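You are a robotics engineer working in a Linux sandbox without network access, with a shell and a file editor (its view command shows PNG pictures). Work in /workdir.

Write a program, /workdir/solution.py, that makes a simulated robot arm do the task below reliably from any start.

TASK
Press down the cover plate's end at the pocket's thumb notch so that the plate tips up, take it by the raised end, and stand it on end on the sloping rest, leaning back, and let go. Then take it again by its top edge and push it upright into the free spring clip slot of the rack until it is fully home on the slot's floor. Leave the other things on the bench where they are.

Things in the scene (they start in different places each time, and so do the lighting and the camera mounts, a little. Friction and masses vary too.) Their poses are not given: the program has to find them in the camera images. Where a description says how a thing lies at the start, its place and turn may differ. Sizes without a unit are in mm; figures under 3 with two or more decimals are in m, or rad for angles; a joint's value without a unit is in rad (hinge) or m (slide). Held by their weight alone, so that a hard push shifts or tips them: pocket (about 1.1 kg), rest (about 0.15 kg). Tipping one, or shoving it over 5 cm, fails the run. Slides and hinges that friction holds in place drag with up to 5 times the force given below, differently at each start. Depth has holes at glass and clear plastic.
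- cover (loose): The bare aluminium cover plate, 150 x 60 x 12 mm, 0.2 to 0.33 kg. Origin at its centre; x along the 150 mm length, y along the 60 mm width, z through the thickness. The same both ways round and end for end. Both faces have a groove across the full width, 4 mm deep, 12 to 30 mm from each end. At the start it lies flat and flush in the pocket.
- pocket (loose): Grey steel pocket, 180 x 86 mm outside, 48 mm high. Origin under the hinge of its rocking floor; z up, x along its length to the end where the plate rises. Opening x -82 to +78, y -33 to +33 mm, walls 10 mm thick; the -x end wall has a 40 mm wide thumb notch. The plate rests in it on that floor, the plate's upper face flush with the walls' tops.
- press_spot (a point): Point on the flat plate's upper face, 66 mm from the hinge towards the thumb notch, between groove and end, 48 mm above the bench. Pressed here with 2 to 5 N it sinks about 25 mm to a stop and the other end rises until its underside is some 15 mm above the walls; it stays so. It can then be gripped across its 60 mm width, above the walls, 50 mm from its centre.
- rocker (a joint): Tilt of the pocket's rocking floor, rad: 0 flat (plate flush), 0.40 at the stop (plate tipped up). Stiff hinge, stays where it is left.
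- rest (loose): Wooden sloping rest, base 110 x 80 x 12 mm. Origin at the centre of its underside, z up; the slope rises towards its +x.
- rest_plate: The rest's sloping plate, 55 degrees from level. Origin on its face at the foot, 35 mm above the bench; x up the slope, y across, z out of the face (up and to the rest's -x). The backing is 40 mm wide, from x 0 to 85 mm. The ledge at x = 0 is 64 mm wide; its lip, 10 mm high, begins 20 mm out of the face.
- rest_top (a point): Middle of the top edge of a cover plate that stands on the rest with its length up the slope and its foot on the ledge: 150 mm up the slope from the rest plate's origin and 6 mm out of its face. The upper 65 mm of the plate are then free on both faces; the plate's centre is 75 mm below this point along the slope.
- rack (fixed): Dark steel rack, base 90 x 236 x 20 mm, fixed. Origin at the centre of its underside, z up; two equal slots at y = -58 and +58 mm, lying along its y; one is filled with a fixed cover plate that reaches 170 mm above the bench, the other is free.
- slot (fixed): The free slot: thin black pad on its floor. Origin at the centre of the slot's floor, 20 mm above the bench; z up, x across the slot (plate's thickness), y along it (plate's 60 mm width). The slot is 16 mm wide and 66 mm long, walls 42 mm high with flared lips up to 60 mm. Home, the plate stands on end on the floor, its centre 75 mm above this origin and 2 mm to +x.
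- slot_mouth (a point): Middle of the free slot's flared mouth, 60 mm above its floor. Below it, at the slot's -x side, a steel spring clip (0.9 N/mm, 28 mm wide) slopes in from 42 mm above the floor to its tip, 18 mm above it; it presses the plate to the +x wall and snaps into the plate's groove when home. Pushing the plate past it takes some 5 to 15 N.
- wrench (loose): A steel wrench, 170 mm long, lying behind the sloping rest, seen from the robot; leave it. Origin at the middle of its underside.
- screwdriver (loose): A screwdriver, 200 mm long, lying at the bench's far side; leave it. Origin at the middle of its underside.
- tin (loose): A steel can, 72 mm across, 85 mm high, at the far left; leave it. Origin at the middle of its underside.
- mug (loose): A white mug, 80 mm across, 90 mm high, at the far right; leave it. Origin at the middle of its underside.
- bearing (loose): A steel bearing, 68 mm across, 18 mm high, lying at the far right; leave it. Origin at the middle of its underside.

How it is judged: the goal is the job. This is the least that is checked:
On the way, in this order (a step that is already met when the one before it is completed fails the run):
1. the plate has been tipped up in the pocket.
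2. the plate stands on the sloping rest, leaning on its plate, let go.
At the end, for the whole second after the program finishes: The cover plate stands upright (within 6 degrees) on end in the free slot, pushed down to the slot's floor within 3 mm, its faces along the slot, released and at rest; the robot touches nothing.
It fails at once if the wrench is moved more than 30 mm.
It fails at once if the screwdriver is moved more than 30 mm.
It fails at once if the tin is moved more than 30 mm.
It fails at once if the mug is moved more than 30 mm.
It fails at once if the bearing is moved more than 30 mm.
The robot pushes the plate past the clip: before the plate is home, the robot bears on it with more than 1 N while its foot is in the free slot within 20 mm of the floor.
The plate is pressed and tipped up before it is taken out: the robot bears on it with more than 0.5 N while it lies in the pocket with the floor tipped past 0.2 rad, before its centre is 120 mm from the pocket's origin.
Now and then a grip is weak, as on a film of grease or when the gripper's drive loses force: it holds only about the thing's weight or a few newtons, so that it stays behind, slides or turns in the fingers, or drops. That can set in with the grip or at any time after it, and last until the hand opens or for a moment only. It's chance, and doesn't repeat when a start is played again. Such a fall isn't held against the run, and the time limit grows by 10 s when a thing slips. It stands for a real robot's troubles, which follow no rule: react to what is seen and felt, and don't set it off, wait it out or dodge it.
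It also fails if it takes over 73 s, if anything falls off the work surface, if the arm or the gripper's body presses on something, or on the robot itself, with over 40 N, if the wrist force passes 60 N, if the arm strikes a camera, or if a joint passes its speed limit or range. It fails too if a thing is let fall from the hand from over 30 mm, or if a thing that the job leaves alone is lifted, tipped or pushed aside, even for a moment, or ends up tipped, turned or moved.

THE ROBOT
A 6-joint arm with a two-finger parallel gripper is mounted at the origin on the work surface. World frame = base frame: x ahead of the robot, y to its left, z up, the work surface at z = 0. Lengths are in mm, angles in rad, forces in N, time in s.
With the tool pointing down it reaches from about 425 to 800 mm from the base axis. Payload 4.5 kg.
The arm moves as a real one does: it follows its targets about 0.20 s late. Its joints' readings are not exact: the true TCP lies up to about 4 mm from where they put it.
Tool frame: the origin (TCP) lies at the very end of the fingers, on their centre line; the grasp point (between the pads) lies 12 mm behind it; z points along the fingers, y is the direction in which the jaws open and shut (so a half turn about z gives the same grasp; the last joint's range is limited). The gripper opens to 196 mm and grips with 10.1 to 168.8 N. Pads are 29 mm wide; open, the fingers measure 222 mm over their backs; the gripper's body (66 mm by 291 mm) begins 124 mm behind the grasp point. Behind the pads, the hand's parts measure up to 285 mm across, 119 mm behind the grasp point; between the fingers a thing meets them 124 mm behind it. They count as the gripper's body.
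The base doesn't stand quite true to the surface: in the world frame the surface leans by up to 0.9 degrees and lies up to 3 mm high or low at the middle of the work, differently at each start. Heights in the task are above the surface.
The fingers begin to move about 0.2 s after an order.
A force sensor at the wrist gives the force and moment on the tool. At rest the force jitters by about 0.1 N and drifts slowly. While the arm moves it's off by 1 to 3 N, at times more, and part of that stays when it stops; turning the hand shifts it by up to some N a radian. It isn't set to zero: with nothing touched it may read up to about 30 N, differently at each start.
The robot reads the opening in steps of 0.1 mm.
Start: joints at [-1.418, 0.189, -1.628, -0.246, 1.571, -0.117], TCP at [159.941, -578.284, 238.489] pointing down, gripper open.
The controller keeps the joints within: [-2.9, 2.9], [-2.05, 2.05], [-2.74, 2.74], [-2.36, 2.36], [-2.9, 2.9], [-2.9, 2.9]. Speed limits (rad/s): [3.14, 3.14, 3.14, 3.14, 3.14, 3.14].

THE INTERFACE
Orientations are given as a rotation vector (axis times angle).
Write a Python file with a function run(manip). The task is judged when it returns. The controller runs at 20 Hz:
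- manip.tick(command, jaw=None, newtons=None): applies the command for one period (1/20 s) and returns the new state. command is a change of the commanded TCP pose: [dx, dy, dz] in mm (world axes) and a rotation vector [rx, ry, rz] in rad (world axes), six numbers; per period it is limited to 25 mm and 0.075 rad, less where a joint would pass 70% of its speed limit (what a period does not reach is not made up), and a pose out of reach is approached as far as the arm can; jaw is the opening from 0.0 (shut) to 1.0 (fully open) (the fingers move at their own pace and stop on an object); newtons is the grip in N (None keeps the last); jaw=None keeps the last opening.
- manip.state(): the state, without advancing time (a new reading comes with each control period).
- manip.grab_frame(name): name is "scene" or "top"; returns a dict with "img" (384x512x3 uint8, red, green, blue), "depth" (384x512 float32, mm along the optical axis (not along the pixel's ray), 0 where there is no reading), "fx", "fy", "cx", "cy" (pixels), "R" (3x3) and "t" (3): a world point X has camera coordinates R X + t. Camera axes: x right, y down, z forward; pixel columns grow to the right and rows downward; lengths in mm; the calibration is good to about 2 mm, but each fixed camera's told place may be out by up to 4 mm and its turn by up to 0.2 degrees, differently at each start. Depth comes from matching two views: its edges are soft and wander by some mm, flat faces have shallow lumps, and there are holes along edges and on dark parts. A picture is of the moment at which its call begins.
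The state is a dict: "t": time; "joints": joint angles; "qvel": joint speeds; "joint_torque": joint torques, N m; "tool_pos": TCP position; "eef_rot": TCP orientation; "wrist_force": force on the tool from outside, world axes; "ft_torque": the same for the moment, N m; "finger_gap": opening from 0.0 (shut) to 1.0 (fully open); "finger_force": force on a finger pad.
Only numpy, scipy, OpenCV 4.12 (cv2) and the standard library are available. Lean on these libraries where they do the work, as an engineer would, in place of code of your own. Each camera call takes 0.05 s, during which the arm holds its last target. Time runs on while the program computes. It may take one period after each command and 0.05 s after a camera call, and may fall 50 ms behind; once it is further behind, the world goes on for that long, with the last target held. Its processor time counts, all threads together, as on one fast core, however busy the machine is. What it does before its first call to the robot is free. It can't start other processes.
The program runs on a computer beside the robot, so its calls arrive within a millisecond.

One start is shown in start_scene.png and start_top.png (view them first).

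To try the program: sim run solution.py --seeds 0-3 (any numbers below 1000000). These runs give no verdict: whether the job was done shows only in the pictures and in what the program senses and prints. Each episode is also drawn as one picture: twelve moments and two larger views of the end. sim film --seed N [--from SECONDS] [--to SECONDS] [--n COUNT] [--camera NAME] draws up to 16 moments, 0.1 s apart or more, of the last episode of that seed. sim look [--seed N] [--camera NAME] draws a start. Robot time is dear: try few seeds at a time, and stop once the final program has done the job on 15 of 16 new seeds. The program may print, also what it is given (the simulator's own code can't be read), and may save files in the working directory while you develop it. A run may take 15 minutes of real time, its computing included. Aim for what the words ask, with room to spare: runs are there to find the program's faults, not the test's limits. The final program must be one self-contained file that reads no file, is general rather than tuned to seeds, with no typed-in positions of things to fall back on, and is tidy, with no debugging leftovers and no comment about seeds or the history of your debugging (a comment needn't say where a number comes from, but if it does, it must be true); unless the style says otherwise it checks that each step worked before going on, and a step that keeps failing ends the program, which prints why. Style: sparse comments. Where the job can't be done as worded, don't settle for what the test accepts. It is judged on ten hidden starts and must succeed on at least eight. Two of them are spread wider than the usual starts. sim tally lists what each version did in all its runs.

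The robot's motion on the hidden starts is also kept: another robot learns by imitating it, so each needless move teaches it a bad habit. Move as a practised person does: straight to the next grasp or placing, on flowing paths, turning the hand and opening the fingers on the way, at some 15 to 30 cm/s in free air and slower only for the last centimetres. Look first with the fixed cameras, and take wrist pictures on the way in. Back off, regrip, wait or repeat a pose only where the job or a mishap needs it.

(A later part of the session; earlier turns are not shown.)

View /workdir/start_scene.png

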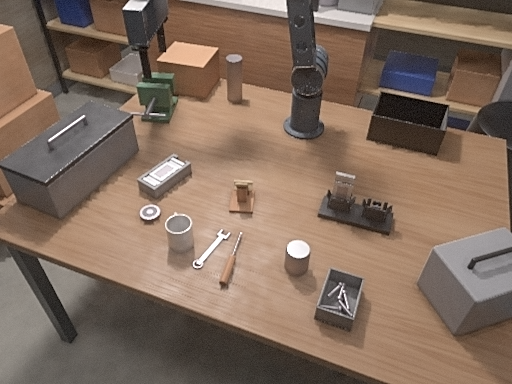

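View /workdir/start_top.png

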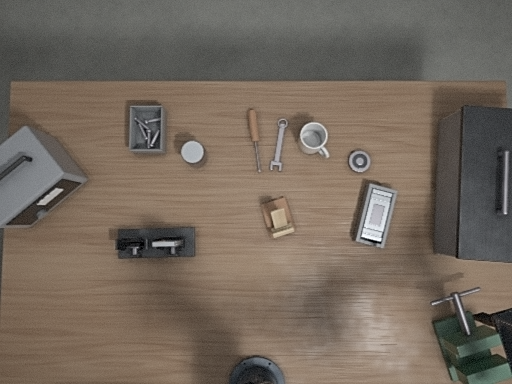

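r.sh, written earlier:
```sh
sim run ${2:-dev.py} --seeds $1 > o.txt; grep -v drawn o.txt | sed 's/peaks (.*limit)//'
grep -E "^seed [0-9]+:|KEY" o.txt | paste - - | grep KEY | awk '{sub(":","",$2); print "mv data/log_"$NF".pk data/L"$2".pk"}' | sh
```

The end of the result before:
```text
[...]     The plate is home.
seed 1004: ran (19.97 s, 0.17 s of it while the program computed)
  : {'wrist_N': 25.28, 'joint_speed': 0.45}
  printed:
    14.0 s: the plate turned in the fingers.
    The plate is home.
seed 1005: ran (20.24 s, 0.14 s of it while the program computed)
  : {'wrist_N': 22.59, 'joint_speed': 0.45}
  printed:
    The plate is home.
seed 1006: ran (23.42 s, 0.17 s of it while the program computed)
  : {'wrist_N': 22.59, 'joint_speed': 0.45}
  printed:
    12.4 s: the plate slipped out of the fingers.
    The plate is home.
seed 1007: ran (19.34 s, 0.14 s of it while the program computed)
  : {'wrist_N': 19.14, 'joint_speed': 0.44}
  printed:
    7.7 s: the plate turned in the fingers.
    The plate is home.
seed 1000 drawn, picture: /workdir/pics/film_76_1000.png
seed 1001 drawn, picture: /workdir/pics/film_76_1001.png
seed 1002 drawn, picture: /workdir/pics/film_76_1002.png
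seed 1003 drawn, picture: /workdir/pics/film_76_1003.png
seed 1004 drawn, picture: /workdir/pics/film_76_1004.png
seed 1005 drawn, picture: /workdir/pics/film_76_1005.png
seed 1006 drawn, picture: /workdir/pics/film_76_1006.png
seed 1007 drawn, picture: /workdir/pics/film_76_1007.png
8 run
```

```bash
cd /workdir; cat > ends.py <<'E'
import sys,glob,cv2,numpy as np
ims=[]
for sd in sys.argv[1:]:
    f=sorted(glob.glob(f'pics/film_*_{sd}.png'),key=lambda p:int(p.split('_')[1]))[-1]; a=cv2.imread(f)
    s=cv2.resize(a[:225,:300],(600,450),interpolation=cv2.INTER_CUBIC)[110:380,110:560]; e=a[675:1125,600:][110:380,110:560].copy()
    cv2.putText(e,sd,(5,20),0,.7,(0,255,255),2); ims.append(np.hstack([s,e]))
cv2.imwrite('pics/f.png',np.vstack([np.hstack(ims[i:i+2]) for i in range(0,len(ims),2)]))
E
python3 ends.py $(seq 1000 1007)
sim film --seed 1001 --from 6.8 --to 9.2 --n 6; cp pics/$(ls -t pics | head -1) pics/g1.png; sim film --seed 1004 --from 12.4 --to 15.2 --n 6; cp pics/$(ls -t pics | head -1) pics/g2.png; sim film --seed 1007 --from 6.6 --to 9 --n 6; cp pics/$(ls -t pics | head -1) pics/g3.png; python3 -c "
import cv2,numpy as np
cv2.imwrite('pics/g.png',np.vstack([cv2.imread(f'pics/g{i}.png') for i in (1,2,3)]))"
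```

View /workdir/pics/f.png

View /workdir/pics/g.png

```text
picture: /workdir/pics/part_6_1001.png
picture: /workdir/pics/part_7_1004.png
picture: /workdir/pics/part_8_1007.png
```

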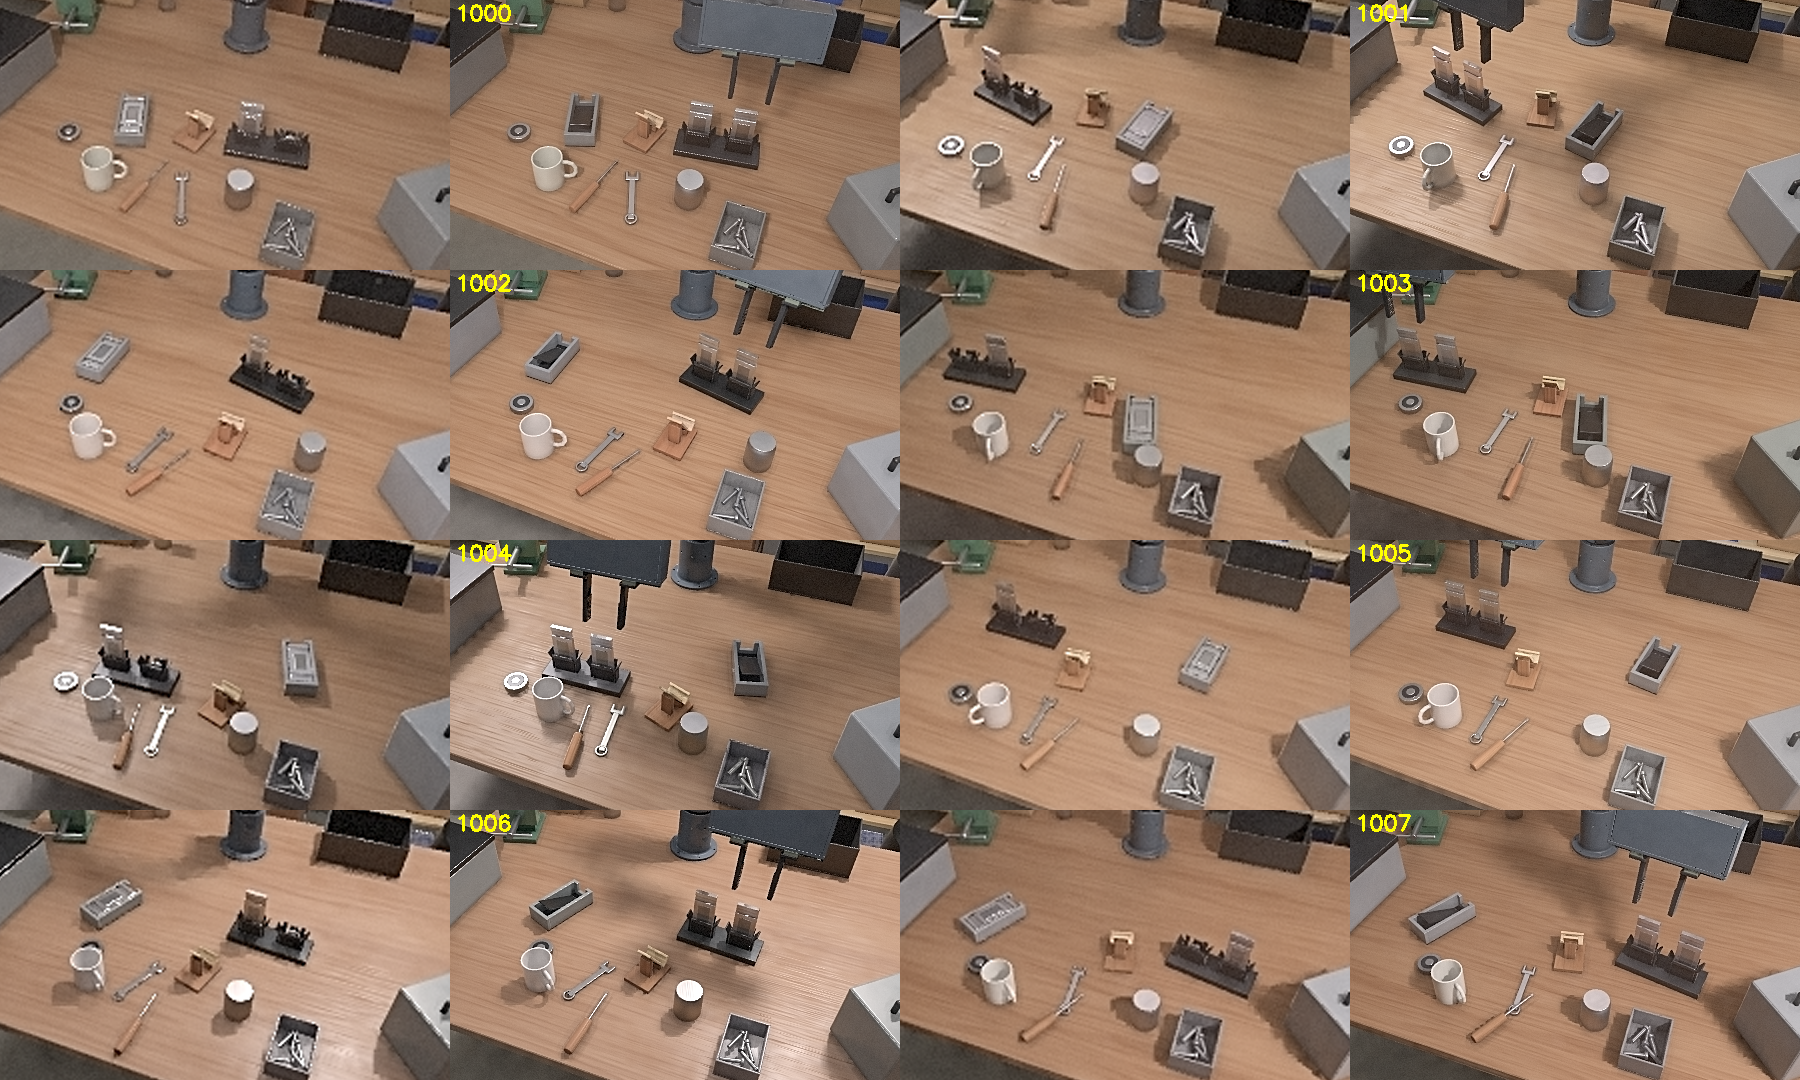

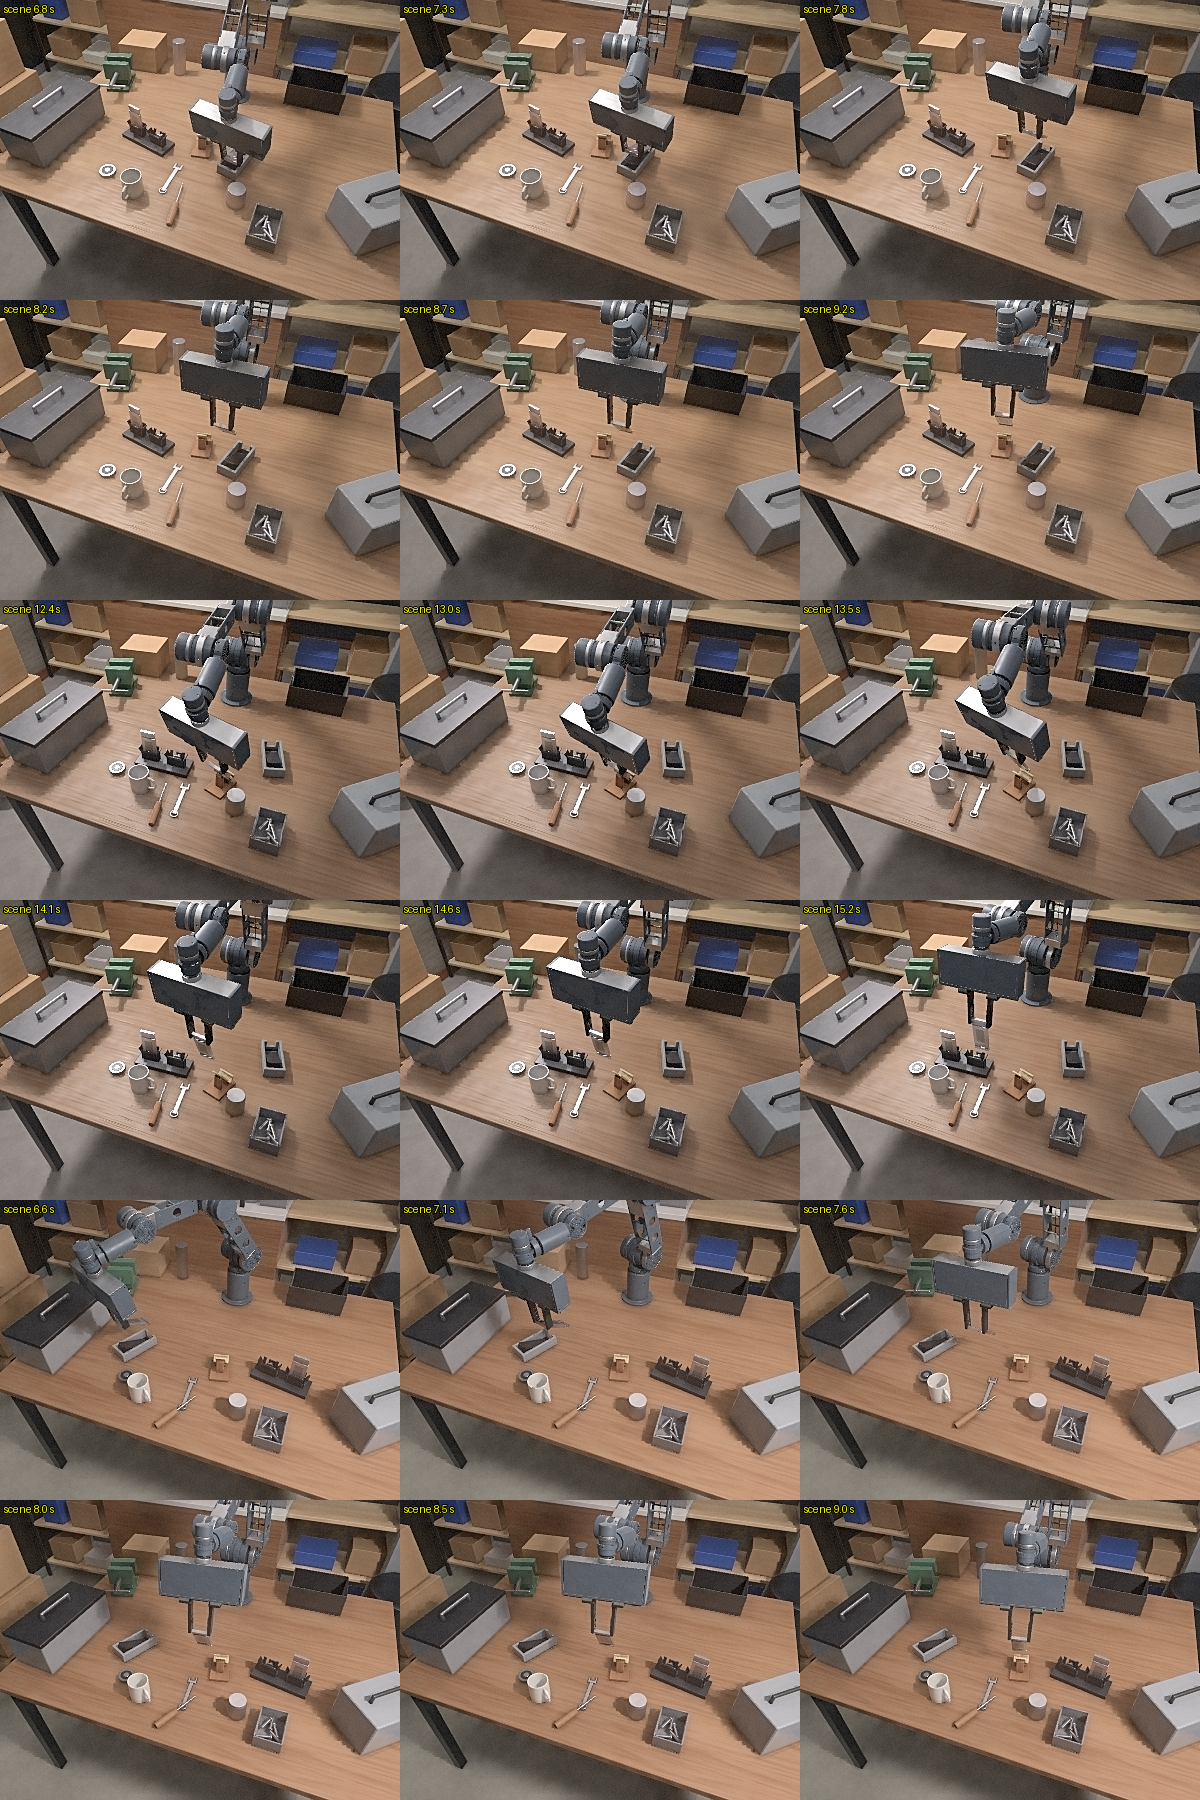

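```bash
cd /workdir; sh r.sh 1001,1004
```

```text
seed 1001: ran (18.72 s, 0.12 s of it while the program computed)
  : {'wrist_N': 19.28, 'joint_speed': 0.43}
  printed:
    calib 3.875 [ 1.9 -2.5 -2.8]
    press 5.075 4.245422362748087 True [-63.9   0.4  22. ]
    tipped up 5.17 710 71
    hold 111 73 7.38 134 23
    hold 119 34 7.83 128 9
    hold 70 24 8.28 73 3
    calib 9.125 [-0.7 -0.3 -0.1]
    hold 282 157 9.12 288 6
    swing 0.5195188904041111
    rest 9.775 True [ 2.5 -0.1  6.9]
    on the rest 10.18 222 17
    hold 203 38 13.03 206 3
    hold 344 124 13.47 345 1
    hold 465 198 13.93 466 1
    calib 14.525 [-0.8 -0.6  0.2]
    hold 465 183 14.53 472 7
    swing 0.04061724088779242
    slot 16.475 True [ 3.2 -0.2  0.8]
    in the slot 17.38 316 3
    The plate is home.
    drift [-1.3 -0.1 17.7]
    KEY 00062339
seed 1004: ran (19.57 s, 0.17 s of it while the program computed)
  : {'wrist_N': 26.78, 'joint_speed': 0.45}
  printed:
    calib 4.375 [ 0.2 -3.3 -4.4]
    press 5.575 6.915991907184964 True [-62.9  -0.1  22.4]
    tipped up 5.67 690 54
    hold 170 48 7.88 187 17
    hold 179 45 8.32 185 6
    hold 58 17 8.78 65 7
    hold 63 -32 9.22 68 5
    calib 9.975 [ 0.4 -1.2  0.9]
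    hold 68 -18 9.97 71 3
    swing 1.0865680200203887
    rest 10.725 True [ 1.8 -0.3  6.7]
    on the rest 11.12 80 0
    hold 52 26 13.72 57 5
    hold 220 10 14.18 226 6
    hold 448 161 14.62 462 14
    calib 15.325 [-0.6 -0.2  0.1]
    hold 630 251 15.32 642 12
    swing 0.3780898660302654
    slot 17.325 True [ 3.8 -0.4  0.6]
    in the slot 18.23 454 6
    The plate is home.
    drift [-5.7  0.2 15.8]
    KEY 00286525
2 run
```

```bash
cd /workdir; ls -l solution.py; sim run solution.py --seeds 1008-1015 | sed 's/peaks (.*limit)//' | grep -v drawn; python3 ends.py $(seq 1008 1015); sim tally | tail -8
```

View /workdir/pics/f.png

```text
-rw-r--r-- 1 agent agent 43278 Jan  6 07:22 solution.py
seed 1008: ran (27.29 s, 0.14 s of it while the program computed)
  : {'wrist_N': 35.74, 'joint_speed': 0.43}
  printed:
    18.4 s: the plate caught in the slot's mouth.
    22.4 s: the plate caught in the slot's mouth.
    The plate is home.
seed 1009: ran (20.56 s, 0.16 s of it while the program computed)
  : {'wrist_N': 18.42, 'joint_speed': 0.43}
  printed:
    The plate is home.
seed 1010: ran (19.6 s, 0.15 s of it while the program computed)
  : {'wrist_N': 25.01, 'joint_speed': 0.43}
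  printed:
    The plate is home.
seed 1011: ran (18.07 s, 0.17 s of it while the program computed)
  : {'wrist_N': 21.26, 'joint_speed': 0.45}
  printed:
    The plate is home.
seed 1012: ran (19.66 s, 0.16 s of it while the program computed)
  : {'wrist_N': 26.18, 'joint_speed': 0.43}
  printed:
    The plate is home.
seed 1013: ran (19.41 s, 0.21 s of it while the program computed)
  : {'wrist_N': 21.54, 'joint_speed': 0.43}
  printed:
    The plate is home.
seed 1014: ran (19.17 s, 0.17 s of it while the program computed)
  : {'wrist_N': 19.93, 'joint_speed': 0.43}
  printed:
    The plate is home.
seed 1015: ran (22.67 s, 0.23 s of it while the program computed)
  : {'wrist_N': 19.46, 'joint_speed': 0.44}
  printed:
    5.9 s: the plate slipped out of the fingers.
    The plate is home.
8 run
version 12, inj.py: 2 runs, on seeds 14; peak wrist force 40 N, highest fall 106 mm, largest shift of a thing to be left alone 0 mm
version 13, inj.py: 3 runs, on seeds 16; peak wrist force 41 N, highest fall 147 mm, largest shift of a thing to be left alone 0 mm
version 14, inj.py: 1 runs, on seeds 15; peak wrist force 26 N, highest fall 18 mm, largest shift of a thing to be left alone 0 mm
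version 15, inj.py: 4 runs, on seeds 16; peak wrist force 60 N, highest fall 146 mm, largest shift of a thing to be left alone 0 mm
version 16, inj.py: 2 runs, on seeds 18; peak wrist force 21 N, highest fall 0 mm, largest shift of a thing to be left alone 0 mm
version 17, dev.py: 3 runs, on seeds 24,26,28; peak wrist force 28 N, highest fall 0 mm, largest shift of a thing to be left alone 0 mm
version 18, solution.py as it stands: 16 runs, on seeds 1000-1015; peak wrist force 36 N, highest fall 0 mm, largest shift of a thing to be left alone 0 mm
version 19, dev.py: 2 runs, on seeds 1001,1004; peak wrist force 27 N, highest fall 0 mm, largest shift of a thing to be left alone 0 mm
```

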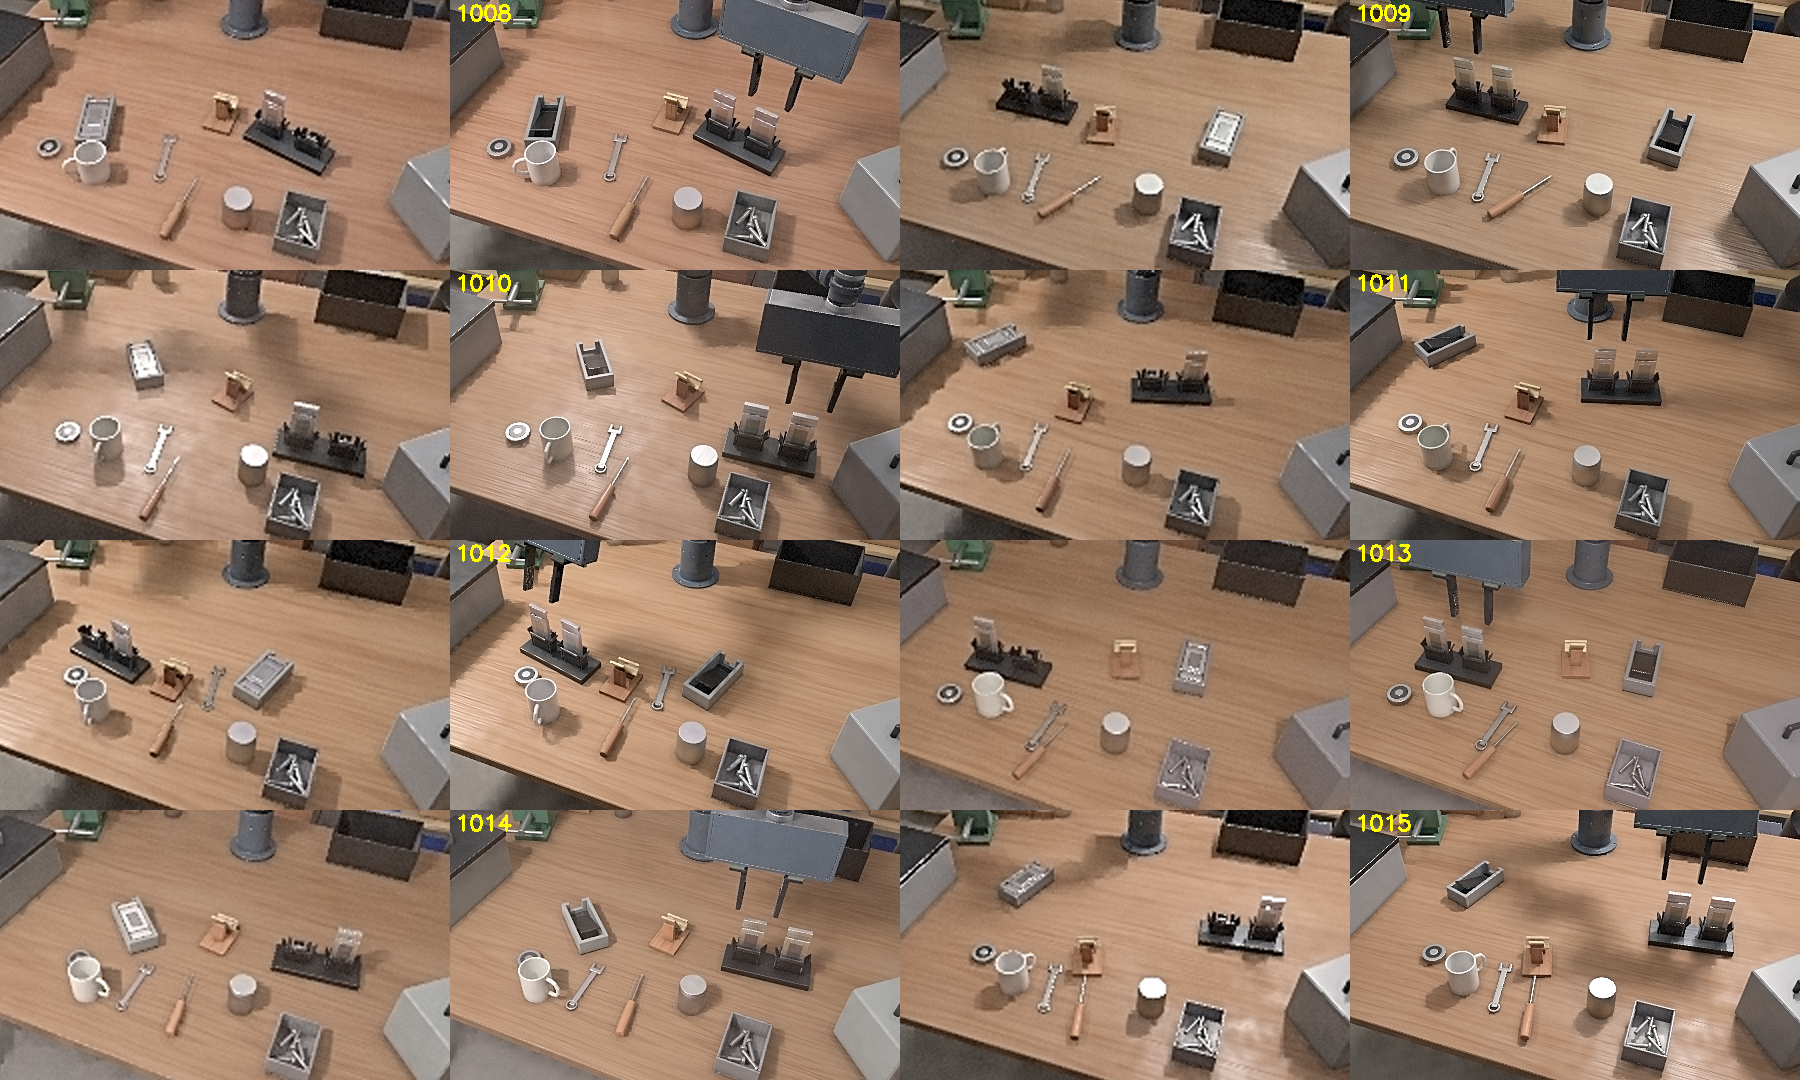

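```bash
cd /workdir; sim film --seed 1008 --from 14.5 --to 26.5 --n 12; cp pics/$(ls -t pics | head -1) pics/g.png; sim tally | head -14; mkdir -p dev; mv data *.txt r.sh $(ls *.py | grep -v '^solution.py$') dev/; rm -rf __pycache__; ls; grep -n "open(\|seed\|DBG" solution.py
```

View /workdir/pics/g.png

```text
picture: /workdir/pics/part_9_1008.png
versions 1-7: 46 runs
version 8, inj.py: 3 runs, on seeds 6; peak wrist force 19 N, highest fall 0 mm, largest shift of a thing to be left alone 0 mm
version 9, inj.py: 2 runs, on seeds 7; peak wrist force 17 N, highest fall 114 mm, largest shift of a thing to be left alone 0 mm
version 10, inj.py: 1 runs, on seeds 5; peak wrist force 20 N, highest fall 122 mm, largest shift of a thing to be left alone 0 mm
version 11, inj.py: 1 runs, on seeds 12; peak wrist force 23 N, highest fall 79 mm, largest shift of a thing to be left alone 0 mm
version 12, inj.py: 2 runs, on seeds 14; peak wrist force 40 N, highest fall 106 mm, largest shift of a thing to be left alone 0 mm
version 13, inj.py: 3 runs, on seeds 16; peak wrist force 41 N, highest fall 147 mm, largest shift of a thing to be left alone 0 mm
version 14, inj.py: 1 runs, on seeds 15; peak wrist force 26 N, highest fall 18 mm, largest shift of a thing to be left alone 0 mm
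version 15, inj.py: 4 runs, on seeds 16; peak wrist force 60 N, highest fall 146 mm, largest shift of a thing to be left alone 0 mm
version 16, inj.py: 2 runs, on seeds 18; peak wrist force 21 N, highest fall 0 mm, largest shift of a thing to be left alone 0 mm
version 17, dev.py: 3 runs, on seeds 24,26,28; peak wrist force 28 N, highest fall 0 mm, largest shift of a thing to be left alone 0 mm
version 18, solution.py as it stands: 16 runs, on seeds 1000-1015; peak wrist force 36 N, highest fall 0 mm, largest shift of a thing to be left alone 0 mm
version 19, dev.py: 2 runs, on seeds 1001,1004; peak wrist force 27 N, highest fall 0 mm, largest shift of a thing to be left alone 0 mm
dev
pics
solution.py
start_scene.png
start_top.png
893:    def lay_in_the_open(self):
```

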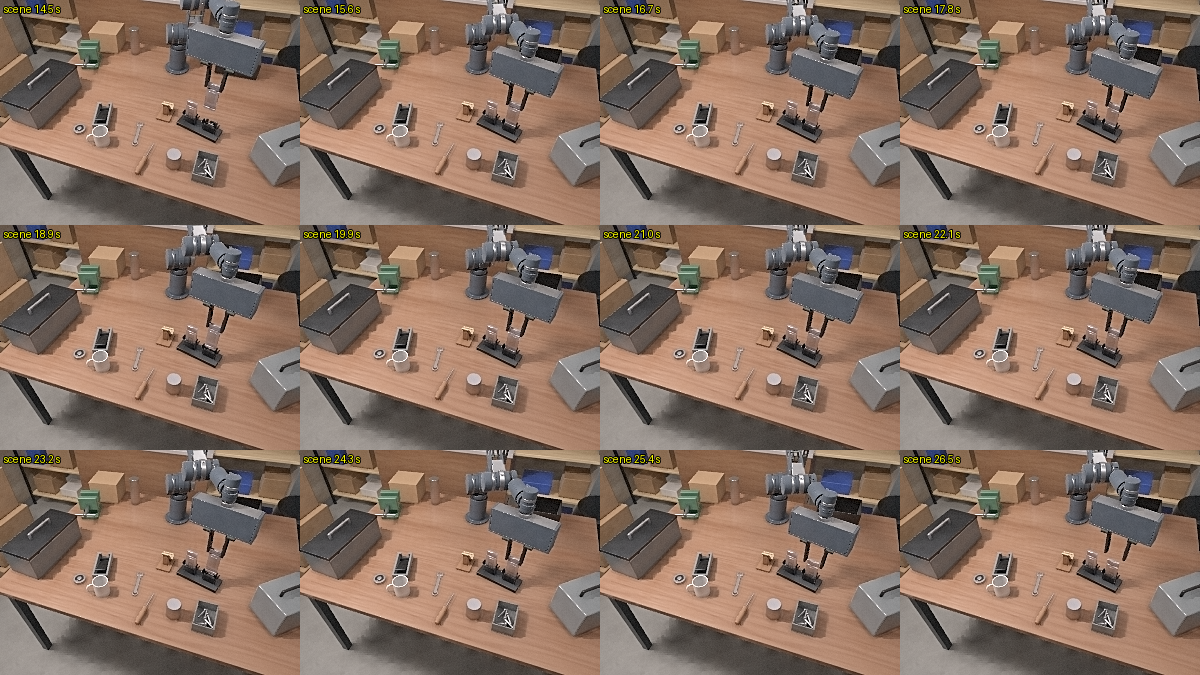

